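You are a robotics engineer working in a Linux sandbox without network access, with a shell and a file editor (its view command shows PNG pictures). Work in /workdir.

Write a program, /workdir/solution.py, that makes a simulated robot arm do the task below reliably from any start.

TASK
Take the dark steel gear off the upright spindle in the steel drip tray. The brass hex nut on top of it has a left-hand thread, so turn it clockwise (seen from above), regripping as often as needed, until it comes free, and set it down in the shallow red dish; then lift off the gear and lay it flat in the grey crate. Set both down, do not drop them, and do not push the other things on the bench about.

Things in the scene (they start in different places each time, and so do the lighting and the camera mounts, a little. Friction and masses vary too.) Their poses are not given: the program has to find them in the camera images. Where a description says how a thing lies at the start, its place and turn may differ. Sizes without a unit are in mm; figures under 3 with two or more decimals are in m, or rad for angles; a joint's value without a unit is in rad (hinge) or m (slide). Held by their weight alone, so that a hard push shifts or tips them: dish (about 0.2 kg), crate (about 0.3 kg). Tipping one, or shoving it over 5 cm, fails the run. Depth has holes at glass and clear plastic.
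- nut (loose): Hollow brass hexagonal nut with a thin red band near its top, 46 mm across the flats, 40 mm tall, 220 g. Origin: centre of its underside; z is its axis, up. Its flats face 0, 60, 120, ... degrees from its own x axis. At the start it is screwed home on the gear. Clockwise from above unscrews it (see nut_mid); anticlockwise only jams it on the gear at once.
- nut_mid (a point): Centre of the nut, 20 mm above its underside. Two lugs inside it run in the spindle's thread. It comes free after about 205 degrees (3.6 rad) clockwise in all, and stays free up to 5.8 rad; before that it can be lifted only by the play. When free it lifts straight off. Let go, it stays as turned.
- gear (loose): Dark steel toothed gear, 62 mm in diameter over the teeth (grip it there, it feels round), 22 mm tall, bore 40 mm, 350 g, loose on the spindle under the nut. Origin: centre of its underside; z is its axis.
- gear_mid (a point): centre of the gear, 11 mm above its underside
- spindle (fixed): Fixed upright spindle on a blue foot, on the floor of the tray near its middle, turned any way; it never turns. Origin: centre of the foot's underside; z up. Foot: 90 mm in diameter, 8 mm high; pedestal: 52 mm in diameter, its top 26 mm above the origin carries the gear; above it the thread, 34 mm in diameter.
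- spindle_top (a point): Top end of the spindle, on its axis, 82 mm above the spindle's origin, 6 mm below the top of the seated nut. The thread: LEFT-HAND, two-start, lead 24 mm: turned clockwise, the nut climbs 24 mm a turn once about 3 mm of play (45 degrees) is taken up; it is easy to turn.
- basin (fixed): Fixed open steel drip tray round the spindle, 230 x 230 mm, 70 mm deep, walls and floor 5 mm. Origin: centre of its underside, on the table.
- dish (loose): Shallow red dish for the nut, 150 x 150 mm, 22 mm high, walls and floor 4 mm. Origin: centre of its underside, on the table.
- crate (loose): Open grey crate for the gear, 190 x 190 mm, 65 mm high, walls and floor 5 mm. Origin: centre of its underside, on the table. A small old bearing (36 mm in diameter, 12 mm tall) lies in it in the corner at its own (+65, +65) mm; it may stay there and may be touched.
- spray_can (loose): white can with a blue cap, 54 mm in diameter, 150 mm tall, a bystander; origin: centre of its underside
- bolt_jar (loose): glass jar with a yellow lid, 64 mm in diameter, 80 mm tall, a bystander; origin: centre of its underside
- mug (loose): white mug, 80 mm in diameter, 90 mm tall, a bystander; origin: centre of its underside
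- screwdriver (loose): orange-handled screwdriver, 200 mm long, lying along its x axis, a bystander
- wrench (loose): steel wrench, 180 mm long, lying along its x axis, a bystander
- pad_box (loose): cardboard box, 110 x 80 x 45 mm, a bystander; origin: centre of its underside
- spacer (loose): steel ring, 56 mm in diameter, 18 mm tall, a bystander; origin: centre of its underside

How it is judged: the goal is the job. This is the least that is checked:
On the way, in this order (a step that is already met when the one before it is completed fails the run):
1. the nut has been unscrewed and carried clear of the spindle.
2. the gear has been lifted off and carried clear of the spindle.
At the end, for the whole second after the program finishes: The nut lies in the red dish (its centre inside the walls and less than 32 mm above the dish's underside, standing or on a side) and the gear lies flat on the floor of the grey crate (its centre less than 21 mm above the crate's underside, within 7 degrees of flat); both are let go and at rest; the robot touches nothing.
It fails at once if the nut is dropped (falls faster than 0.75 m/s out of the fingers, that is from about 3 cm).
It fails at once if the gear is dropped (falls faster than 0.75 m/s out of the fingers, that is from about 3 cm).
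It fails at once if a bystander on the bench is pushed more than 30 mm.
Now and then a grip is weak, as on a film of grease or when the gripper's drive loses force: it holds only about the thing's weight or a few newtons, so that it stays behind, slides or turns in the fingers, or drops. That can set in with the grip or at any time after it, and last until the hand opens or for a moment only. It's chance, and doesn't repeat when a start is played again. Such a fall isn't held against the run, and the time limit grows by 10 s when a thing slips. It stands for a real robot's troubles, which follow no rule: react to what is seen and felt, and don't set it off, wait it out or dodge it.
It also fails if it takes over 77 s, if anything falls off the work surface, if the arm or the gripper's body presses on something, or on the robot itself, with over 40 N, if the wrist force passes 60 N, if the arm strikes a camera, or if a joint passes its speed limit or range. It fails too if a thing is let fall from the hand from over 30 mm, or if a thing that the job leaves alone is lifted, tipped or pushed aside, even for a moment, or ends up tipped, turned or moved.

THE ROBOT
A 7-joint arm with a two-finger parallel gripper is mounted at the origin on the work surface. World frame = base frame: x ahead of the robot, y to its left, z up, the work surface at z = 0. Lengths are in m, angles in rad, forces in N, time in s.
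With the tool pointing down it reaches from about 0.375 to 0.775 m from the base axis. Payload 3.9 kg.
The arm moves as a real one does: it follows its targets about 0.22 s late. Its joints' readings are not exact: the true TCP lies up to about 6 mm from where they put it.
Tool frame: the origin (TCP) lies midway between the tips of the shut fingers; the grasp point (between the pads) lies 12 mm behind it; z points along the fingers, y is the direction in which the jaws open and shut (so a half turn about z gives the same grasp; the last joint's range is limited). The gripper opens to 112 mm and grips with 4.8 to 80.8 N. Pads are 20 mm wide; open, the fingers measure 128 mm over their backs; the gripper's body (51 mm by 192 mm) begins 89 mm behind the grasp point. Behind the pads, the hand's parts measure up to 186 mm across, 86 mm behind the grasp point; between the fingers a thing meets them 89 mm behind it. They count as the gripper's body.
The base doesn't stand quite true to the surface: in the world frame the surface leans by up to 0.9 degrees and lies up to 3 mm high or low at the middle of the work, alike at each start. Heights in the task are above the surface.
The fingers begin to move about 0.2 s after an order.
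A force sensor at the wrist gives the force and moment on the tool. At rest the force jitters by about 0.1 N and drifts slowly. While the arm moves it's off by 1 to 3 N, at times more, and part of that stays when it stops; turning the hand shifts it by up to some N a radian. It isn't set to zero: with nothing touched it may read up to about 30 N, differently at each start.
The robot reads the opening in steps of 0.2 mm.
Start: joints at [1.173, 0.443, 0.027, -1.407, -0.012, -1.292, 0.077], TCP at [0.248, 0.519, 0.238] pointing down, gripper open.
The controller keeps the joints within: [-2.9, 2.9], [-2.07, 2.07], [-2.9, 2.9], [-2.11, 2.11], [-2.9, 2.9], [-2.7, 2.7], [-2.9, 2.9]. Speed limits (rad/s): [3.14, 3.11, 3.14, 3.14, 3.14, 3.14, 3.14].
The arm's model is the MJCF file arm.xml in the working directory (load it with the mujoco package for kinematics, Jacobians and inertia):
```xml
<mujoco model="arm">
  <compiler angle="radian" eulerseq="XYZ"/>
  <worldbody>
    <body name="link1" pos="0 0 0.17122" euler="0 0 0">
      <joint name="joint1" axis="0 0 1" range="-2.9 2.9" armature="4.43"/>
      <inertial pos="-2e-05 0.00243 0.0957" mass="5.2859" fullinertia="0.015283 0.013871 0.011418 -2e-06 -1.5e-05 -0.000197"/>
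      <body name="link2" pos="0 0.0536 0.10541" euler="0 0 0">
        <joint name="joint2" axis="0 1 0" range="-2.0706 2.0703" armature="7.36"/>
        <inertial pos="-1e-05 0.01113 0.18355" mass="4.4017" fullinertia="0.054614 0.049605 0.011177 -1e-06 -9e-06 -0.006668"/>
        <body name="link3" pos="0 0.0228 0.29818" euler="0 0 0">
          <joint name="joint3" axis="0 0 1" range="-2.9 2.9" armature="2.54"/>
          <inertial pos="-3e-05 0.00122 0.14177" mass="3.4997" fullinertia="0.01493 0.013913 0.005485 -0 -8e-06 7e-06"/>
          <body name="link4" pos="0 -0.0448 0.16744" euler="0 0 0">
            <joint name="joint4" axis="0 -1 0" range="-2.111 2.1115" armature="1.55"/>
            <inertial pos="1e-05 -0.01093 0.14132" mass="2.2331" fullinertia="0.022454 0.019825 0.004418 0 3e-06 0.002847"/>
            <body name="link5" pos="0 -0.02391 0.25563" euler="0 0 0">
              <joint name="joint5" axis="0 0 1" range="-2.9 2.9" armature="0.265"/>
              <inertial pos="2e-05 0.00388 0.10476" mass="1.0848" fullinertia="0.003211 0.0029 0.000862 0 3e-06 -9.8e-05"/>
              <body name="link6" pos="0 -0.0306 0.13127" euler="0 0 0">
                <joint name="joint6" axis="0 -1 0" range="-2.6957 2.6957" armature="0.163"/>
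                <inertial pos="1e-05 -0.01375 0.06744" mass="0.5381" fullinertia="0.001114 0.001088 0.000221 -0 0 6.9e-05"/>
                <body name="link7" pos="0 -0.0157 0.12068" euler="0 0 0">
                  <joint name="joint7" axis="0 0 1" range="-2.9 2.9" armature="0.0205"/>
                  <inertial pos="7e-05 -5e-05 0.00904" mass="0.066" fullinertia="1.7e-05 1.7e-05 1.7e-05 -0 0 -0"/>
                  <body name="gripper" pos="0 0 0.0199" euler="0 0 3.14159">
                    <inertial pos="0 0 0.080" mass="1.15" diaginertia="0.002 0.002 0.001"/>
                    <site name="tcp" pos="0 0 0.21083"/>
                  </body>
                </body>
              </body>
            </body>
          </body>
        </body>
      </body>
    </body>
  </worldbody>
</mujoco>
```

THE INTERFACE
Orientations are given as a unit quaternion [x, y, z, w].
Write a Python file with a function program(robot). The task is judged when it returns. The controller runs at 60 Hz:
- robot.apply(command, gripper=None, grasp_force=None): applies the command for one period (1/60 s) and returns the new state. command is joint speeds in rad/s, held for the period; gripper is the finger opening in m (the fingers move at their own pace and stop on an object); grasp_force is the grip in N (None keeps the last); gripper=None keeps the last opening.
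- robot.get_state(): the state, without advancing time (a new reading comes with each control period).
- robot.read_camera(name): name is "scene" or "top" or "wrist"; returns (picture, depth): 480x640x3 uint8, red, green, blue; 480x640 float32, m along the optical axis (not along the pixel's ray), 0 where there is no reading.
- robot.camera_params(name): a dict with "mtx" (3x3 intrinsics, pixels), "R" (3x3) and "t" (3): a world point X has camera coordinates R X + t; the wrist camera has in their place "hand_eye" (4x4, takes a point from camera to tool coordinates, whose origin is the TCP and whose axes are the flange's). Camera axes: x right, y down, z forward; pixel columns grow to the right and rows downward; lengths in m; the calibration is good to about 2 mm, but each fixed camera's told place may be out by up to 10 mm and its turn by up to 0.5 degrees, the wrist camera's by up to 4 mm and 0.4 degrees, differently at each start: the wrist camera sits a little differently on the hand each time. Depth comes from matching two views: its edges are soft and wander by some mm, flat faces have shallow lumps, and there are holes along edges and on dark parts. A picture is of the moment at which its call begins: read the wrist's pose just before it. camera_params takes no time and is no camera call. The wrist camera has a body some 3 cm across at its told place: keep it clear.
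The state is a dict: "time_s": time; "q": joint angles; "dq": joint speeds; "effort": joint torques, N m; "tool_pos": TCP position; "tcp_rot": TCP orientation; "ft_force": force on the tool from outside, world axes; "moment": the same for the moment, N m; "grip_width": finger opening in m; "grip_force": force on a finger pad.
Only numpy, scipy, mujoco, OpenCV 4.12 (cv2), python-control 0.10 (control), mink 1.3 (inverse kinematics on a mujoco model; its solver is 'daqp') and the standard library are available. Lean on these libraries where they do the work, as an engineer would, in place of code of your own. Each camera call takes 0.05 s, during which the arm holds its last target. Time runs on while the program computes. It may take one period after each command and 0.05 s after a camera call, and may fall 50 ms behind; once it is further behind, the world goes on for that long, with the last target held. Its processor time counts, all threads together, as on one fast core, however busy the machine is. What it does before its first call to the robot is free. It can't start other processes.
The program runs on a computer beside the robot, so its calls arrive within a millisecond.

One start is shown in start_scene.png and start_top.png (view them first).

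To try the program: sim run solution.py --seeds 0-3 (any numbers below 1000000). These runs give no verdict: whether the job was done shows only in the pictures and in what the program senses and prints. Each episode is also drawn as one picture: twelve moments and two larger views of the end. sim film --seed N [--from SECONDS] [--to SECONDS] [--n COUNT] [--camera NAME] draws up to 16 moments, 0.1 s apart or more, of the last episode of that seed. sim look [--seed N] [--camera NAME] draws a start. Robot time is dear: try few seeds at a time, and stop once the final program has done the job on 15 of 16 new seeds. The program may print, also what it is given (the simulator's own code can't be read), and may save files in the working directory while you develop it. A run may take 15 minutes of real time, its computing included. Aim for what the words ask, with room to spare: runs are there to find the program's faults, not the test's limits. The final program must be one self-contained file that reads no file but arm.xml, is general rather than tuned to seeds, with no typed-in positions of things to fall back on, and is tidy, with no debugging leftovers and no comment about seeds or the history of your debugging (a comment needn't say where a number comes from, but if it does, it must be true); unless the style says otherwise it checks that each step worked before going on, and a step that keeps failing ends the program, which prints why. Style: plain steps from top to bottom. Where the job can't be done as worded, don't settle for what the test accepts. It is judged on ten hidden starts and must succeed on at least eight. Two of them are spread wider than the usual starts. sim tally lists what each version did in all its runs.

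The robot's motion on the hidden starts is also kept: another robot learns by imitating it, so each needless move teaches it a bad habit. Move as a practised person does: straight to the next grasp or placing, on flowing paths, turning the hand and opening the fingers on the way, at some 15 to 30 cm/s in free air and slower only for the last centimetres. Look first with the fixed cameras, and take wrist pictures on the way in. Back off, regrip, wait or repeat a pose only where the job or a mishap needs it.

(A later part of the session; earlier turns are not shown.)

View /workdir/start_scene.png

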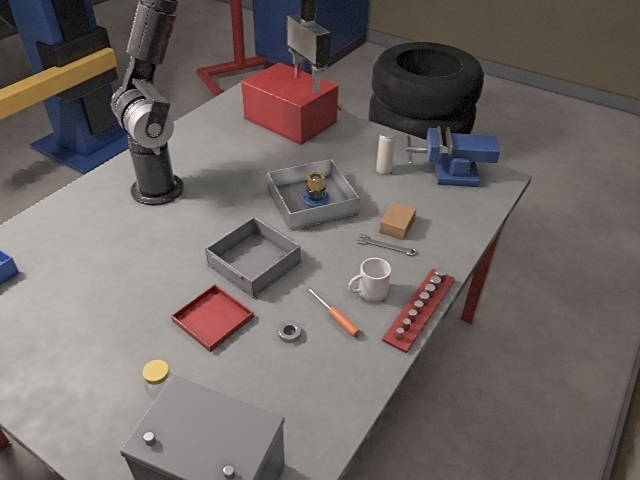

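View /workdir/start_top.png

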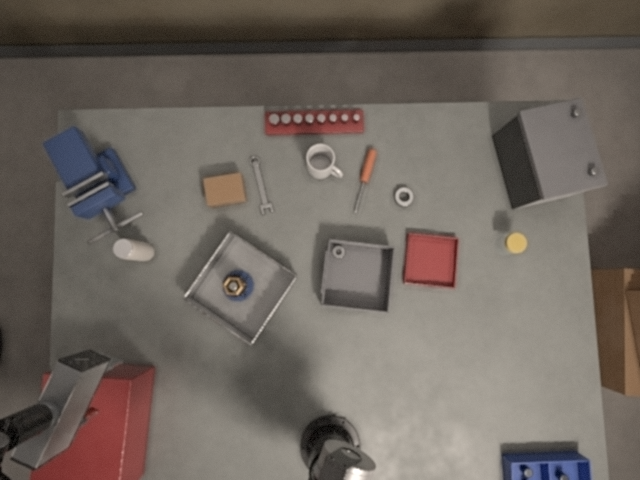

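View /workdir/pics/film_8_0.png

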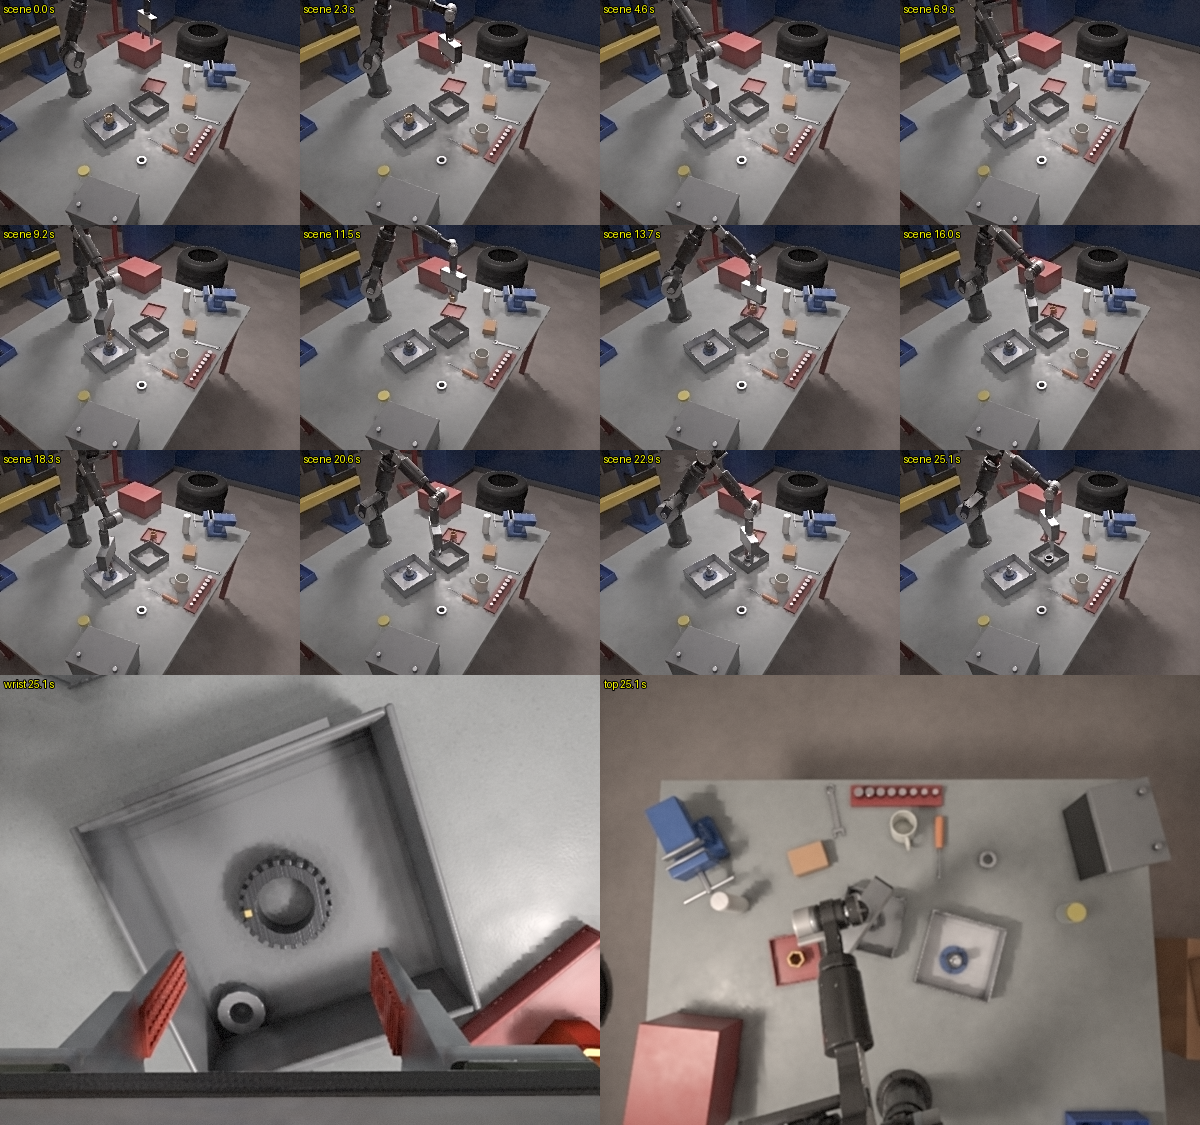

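```bash
cd /workdir; cat > id.py <<'E'
import pickle,sys,numpy as np,mujoco
from scipy.optimize import least_squares
from scipy.signal import lfilter
np.set_printoptions(suppress=True,linewidth=200)
m=mujoco.MjModel.from_xml_path('arm.xml');d=mujoco.MjData(m)
def load(f):
    L,C=pickle.load(open(f,'rb'))
    k=np.array([round(l[3]['time_s']*60) for l in L]);U=np.zeros((k[-1]+1,7));U[k]=[l[0] for l in L]
    T=L[0][3]['q']+np.cumsum(U,0)/60
    return L,k,T,np.array([l[3]['q'] for l in L])
def filt(T,p):
    t=np.arange(len(T));x=np.stack([np.interp(t-p[0]*60,t,c) for c in (T-T[0]).T],1)
    for tau in p[1:]:
        a=np.exp(-1/60/tau);x=lfilter([1-a],[1,-a],x,axis=0)
    return x+T[0]
L,k,T,Q=load('data/r_1799222061431.pkl')
for j in range(7):
    r=least_squares(lambda p:(filt(T,p)[k]-Q)[:,j],[.05,.05,.1],bounds=(1e-3,1));print(j,r.x,r.fun.std())
p=r.x
for f,rng in [('data/r_1799222047030.pkl',(3,5)),('data/r_1799222061431.pkl',(17.5,19))]:
  L,k,T,Q=load(f);R=filt(T,p)[k]
  for i in range(0,len(L),3):
    s=L[i][3]
    if rng[0]<s['time_s']<rng[1]:
        d.qpos[:]=R[i];mujoco.mj_forward(m,d)
        print('%.2f'%s['time_s'],((R[i]-Q[i])*1e3).round(1),(s['effort']-d.qfrc_bias)[[0,1,3,5]].round(1),((d.site_xpos[0]-s['tool_pos'])*1e3).round(1),round(s['tool_pos'][2]*1e3,1),round(s['ft_force'][2]-L[0][3]['ft_force'][2],1))
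E
python id.py
```

```text
0 [0.11090157 0.00100286 0.11655643] 0.0017759833609437194
1 [0.13458583 0.00104639 0.11063817] 0.0037050666681526625
2 [0.001      0.001      0.36447329] 0.002092314695255568
3 [0.11496987 0.00100031 0.12311574] 0.0023548974884828027
4 [0.00670465 0.001      0.584357  ] 0.000854828612926051
5 [0.09781764 0.0010287  0.13259669] 0.0033672332272601697
6 [0.05194571 0.05533257 0.12803378] 0.0013056242175834415
3.02 [ 154.8  -30.6    7.5  100.8   -3.3 -137.1  774. ] [-9.  12.5 -6.3  1.4] [-47.   77.7  48.2] 77.4 -0.2
3.08 [ 155.2  -33.     7.4  102.2   -3.2 -140.9  787.7] [-9.1 12.9 -6.3  1.3] [-47.   78.   49.8] 74.4 -0.5
3.12 [ 155.3  -33.3    7.3  102.4   -3.2 -141.5  790.1] [-9.3 13.6 -6.5  1.3] [-46.8  78.1  50. ] 72.2 0.1
3.17 [ 155.4  -34.7    7.2  103.1   -3.1 -143.7  797.1] [-9.5 15.  -6.7  1.3] [-46.8  78.2  50.9] 70.5 -0.1
3.23 [ 155.6  -35.1    7.1  103.3   -3.  -144.   798.2] [-9.6 15.2 -6.7  1.3] [-46.7  78.3  51.1] 69.2 -0.2
3.27 [ 155.7  -36.2    7.3  103.8   -3.  -145.1  801.4] [-9.8 15.1 -6.8  1.3] [-46.7  78.7  51.8] 68.1 -0.2
3.33 [ 155.9  -36.7    7.8  104.    -2.9 -145.2  801.8] [-9.6 15.1 -6.8  1.3] [-46.7  79.2  52.1] 67.2 -0.1
3.38 [ 156.   -37.5    8.2  104.3   -2.8 -145.7  803.3] [-9.5 15.1 -6.8  1.4] [-46.7  79.6  52.6] 66.5 -0.1
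3.42 [ 156.2  -37.9    8.3  104.4   -2.7 -145.7  803.3] [-9.4 15.3 -6.8  1.3] [-46.7  79.9  52.8] 66.0 0.1
3.48 [ 156.3  -38.4    8.4  104.5   -2.7 -145.9  803.9] [-9.6 15.4 -6.8  1.3] [-46.7  80.   53.1] 65.7 0.0
3.52 [ 156.4  -38.7    8.4  104.6   -2.6 -145.9  803.9] [-9.5 15.4 -6.8  1.3] [-46.7  80.1  53.2] 65.4 0.1
3.58 [ 156.4  -38.9    8.4  104.6   -2.6 -146.   804.2] [-9.5 15.5 -6.9  1.4] [-46.7  80.2  53.4] 65.2 0.0
3.62 [ 156.5  -39.1    8.5  104.7   -3.3 -146.   804.2] [-9.3 15.6 -6.9  1.3] [-46.5  80.2  53.5] 65.0 -0.1
3.67 [ 156.6  -39.2    8.6  104.8   -3.4 -145.9  804.2] [-9.2 15.7 -6.5  1.4] [-46.5  80.4  53.6] 64.9 0.2
3.73 [ 156.6  -39.2    8.6  104.8   -3.4 -145.9  804.1] [-9.  16.6 -6.8  1.4] [-46.5  80.4  53.6] 64.9 2.7
3.77 [ 156.6  -39.2    8.6  104.8   -3.4 -145.9  804.3] [-8.6 17.  -6.7  1.4] [-46.5  80.4  53.6] 64.9 2.9
3.83 [ 156.7  -39.2    8.5  104.8   -3.3 -145.9  804.3] [-8.5 17.4 -6.6  1.4] [-46.5  80.4  53.6] 64.9 2.7
3.88 [ 156.7  -39.2    8.5  104.8   -3.5 -145.9  804.3] [-8.2 17.8 -6.6  1.4] [-46.5  80.4  53.6] 64.9 2.9
3.92 [ 156.8  -39.1    8.4  104.8   -3.4 -145.9  804.8] [-7.8 18.1 -6.5  1.4] [-46.5  80.4  53.6] 64.9 3.1
3.98 [ 156.8  -39.1    8.5  104.8   -3.6 -145.9  805.7] [-7.4 18.5 -6.5  1.4] [-46.5  80.4  53.6] 64.9 2.4
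4.03 [ 156.9  -39.1    8.7  104.9   -3.8 -146.   805.1] [-7.  18.7 -6.3  1.4] [-46.5  80.5  53.6] 64.9 1.8
4.08 [ 156.9  -39.2    8.8  104.9   -3.8 -146.   799.3] [-6.4 18.8 -6.2  1.4] [-46.5  80.6  53.6] 64.9 1.1
4.12 [ 157.   -39.2    8.9  105.    -3.8 -146.2  797.7] [-5.9 18.6 -6.   1.2] [-46.6  80.7  53.7] 64.9 0.6
4.17 [ 157.1  -39.2    9.   105.1   -3.8 -146.2  784.8] [-5.5 18.2 -5.8  1.2] [-46.6  80.8  53.7] 64.9 0.2
4.22 [ 157.2  -39.3    9.1  105.2   -3.9 -146.4  773.4] [-4.9 17.7 -5.4  1.1] [-46.7  80.9  53.8] 64.9 -0.9
4.28 [ 157.3  -39.4    9.2  105.3   -4.  -146.6  759.7] [-4.3 17.  -5.1  1. ] [-46.7  81.   53.9] 64.9 -1.2
4.33 [ 157.5  -39.6    9.2  105.5   -4.  -147.   755.6] [-3.7 16.2 -4.7  0.8] [-46.8  81.1  54. ] 64.9 -1.7
4.38 [ 157.6  -39.7    9.4  105.6   -4.3 -147.2  722.4] [-3.  15.2 -4.2  0.6] [-46.8  81.2  54.1] 64.9 -1.5
4.42 [ 157.9  -40.     9.4  105.9   -4.3 -147.7  714.9] [-2.3 14.2 -3.7  0.3] [-46.9  81.3  54.3] 64.9 -2.0
4.47 [ 158.   -40.1    9.6  106.    -4.4 -148.   673.6] [-1.6 13.1 -3.1  0. ] [-47.   81.5  54.4] 64.9 -2.3
4.53 [ 158.3  -40.4    9.7  106.3   -4.5 -148.5  664.7] [-1.  11.9 -2.7 -0.2] [-47.1  81.6  54.7] 65.0 -2.3
4.58 [ 158.4  -40.5    9.9  106.4   -4.6 -148.8  618.8] [-0.3 10.8 -2.  -0.5] [-47.2  81.7  54.8] 65.0 -2.0
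4.62 [ 158.6  -40.8   10.   106.7   -4.6 -149.4  609.3] [ 0.3  9.6 -1.5 -0.8] [-47.3  81.9  55. ] 65.0 -2.5
4.67 [ 158.7  -40.9   10.   106.8   -5.3 -149.7  561.3] [ 0.9  8.4 -1.  -1.1] [-47.2  81.8  55.1] 65.0 1.9
4.72 [ 158.9  -41.1    9.7  106.9   -6.2 -150.2  551.9] [ 1.4  7.2 -0.4 -1.2] [-47.1  81.5  55.3] 65.1 17.0
4.78 [ 159.   -41.1    9.6  106.4   -6.  -149.5  503.3] [ 2.   5.9 -2.2 -0.9] [-47.2  81.5  55.2] 65.4 26.7
4.83 [ 159.1  -41.5    9.7  105.8   -5.8 -148.8  493.5] [ 2.4  4.2 -2.8 -0.7] [-47.4  81.5  55.2] 65.7 27.5
4.88 [ 159.2  -41.7   10.   105.3   -5.7 -147.6  444.1] [ 3.   1.8 -2.9 -0.4] [-47.4  81.9  55.2] 65.9 32.0
4.92 [ 159.4  -42.2    9.9  104.9   -5.6 -146.7  434.7] [ 3.3  0.1 -3.8 -0.1] [-47.4  82.   55.4] 66.2 35.5
4.97 [ 157.8  -42.5   12.6  104.    -8.  -146.1  395.4] [-19.4  -5.9 -12.6   0.5] [-47.3  82.   55.2] 66.5 26.3
17.53 [-0.5  0.8  0.3 -0.3  0.2 -0.5  0.3] [-9.4 10.9 -5.2  1.2] [-0.5  0.1 -0.4] 46.6 -1.3
17.58 [-0.5  0.4  0.3 -0.3  0.2 -0.6  0.3] [-9.5 11.  -5.2  1.3] [-0.4  0.1 -0.3] 43.5 -0.5
17.63 [-0.4  0.2  0.4 -0.4  0.2 -0.6  0.2] [-9.5 11.7 -5.3  1.3] [-0.4  0.2 -0.2] 41.3 -0.5
17.68 [-0.3  0.3  0.5 -0.5  0.1 -0.6  0.2] [-9.5 12.9 -5.5  1.3] [-0.5  0.3 -0.3] 39.8 -0.0
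17.73 [-0.2  0.5  0.6 -0.6  0.1 -0.5  0.1] [-9.5 14.  -5.5  1.3] [-0.5  0.4 -0.4] 38.9 -0.1
17.78 [-0.2  0.7  0.6 -0.6  0.1 -0.5  0.1] [-9.5 14.8 -5.6  1.3] [-0.6  0.4 -0.5] 38.4 0.2
17.83 [-0.1  0.9  0.7 -0.7  0.  -0.4  0.1] [-9.5 15.2 -5.6  1.3] [-0.6  0.5 -0.6] 38.0 0.1
17.88 [-0.1  1.1  0.7 -0.7 -0.  -0.3  0.1] [-9.5 15.5 -5.7  1.3] [-0.7  0.5 -0.7] 37.7 0.1
17.93 [-0.1  1.1  0.7 -0.6 -0.1 -0.1  0.1] [-9.8 15.7 -5.3  1.5] [-0.5  0.4 -0.7] 37.5 2.7
17.98 [-0.1  1.3  0.8 -0.8 -0.3  0.3  0.1] [-9.9 17.6 -5.8  1.5] [-0.5  0.5 -0.8] 37.5 6.7
18.03 [-0.2  1.5  0.8 -0.9 -0.3  0.6  0.2] [-10.1  17.9  -5.9   1.7] [-0.6  0.5 -0.9] 37.5 7.0
18.08 [-0.2  1.6  0.9 -1.  -0.4  0.8  0.2] [-10.1  17.9  -6.    1.7] [-0.6  0.5 -1. ] 37.5 6.8
18.13 [-0.2  1.7  0.9 -1.  -0.4  0.9  0.2] [-10.2  17.9  -6.    1.8] [-0.6  0.5 -1. ] 37.5 7.1
18.18 [-0.3  1.7  1.  -1.  -0.4  0.9  0.2] [-10.2  17.6  -6.    1.7] [-0.5  0.5 -1.1] 37.5 6.9
18.23 [-0.3  1.7  1.  -1.  -0.4  0.8  0.3] [-10.3  16.5  -5.9   1.6] [-0.6  0.5 -1. ] 37.5 7.0
18.28 [-0.3  1.4  1.  -0.9 -0.5  0.5  0.3] [-10.4  14.1  -5.6   1.5] [-0.6  0.5 -0.9] 37.5 6.8
18.33 [-0.3  0.8  1.1 -0.7 -0.5 -0.4  0.3] [-10.4   9.9  -5.    0.9] [-0.6  0.5 -0.5] 37.5 6.9
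18.38 [-0.4 -0.3  1.1 -0.3 -0.5 -1.9  0.3] [-10.4   3.4  -4.    0.1] [-0.6  0.5  0. ] 37.5 6.9
18.43 [-0.4 -2.   1.1  0.3 -0.5 -4.2  0.4] [-10.5  -5.7  -2.5  -1.1] [-0.6  0.5  0.9] 37.5 7.0
18.48 [-0.4 -4.4  1.1  1.1 -0.5 -7.2  0.4] [-10.5 -17.2  -0.6  -2.3] [-0.5  0.4  2.2] 37.5 3.3
18.53 [-0.4 -6.9  1.2  2.6 -0.6 -7.5 -0. ] [-10.8 -26.    2.8  -1.8] [0.9 0.1 3.6] 37.8 -4.4
18.58 [-0.4 -8.1  1.2  4.1 -0.6 -4.5 -0. ] [-11.  -27.3   7.3  -1.3] [ 3.1 -0.6  4.5] 39.0 -4.5
18.63 [-0.4 -7.7  1.2  5.2 -0.6 -2.9  0. ] [-11.2 -25.6   8.9  -1.3] [ 4.3 -0.9  4.7] 41.4 -5.1
18.68 [-0.4 -6.5  1.2  4.8 -0.6 -2.2  0. ] [-11.4 -23.5   8.1  -1.5] [ 3.9 -0.8  4. ] 45.0 -7.4
18.73 [-0.4 -4.9  1.3  3.5 -0.6 -2.1  0. ] [-10.3 -22.    7.3  -1.6] [ 2.7 -0.4  3. ] 49.2 -4.2
18.78 [-0.1 -3.2  1.3  2.2 -0.6 -1.5  0.1] [ -9.3 -20.    6.8  -1.6] [ 1.8 -0.   1.9] 53.7 -3.4
18.83 [ 0.2 -1.7  1.3  1.3 -0.7 -1.   0.1] [ -9.2 -19.1   6.8  -1.6] [1.2 0.3 1. ] 58.2 -3.8
18.88 [ 0.3 -0.5  1.3  0.7 -0.7 -0.6  0.1] [ -9.3 -18.9   7.   -1.5] [0.7 0.5 0.4] 62.6 -3.8
18.93 [ 0.4  0.2  1.3  0.4 -0.7 -0.2  0.1] [ -9.4 -18.8   7.1  -1.5] [ 0.4  0.6 -0.1] 66.9 -4.4
18.98 [ 0.4  0.8  1.4  0.1 -0.7  0.   0.1] [ -9.3 -18.9   7.1  -1.5] [ 0.3  0.6 -0.4] 71.1 -4.3
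```

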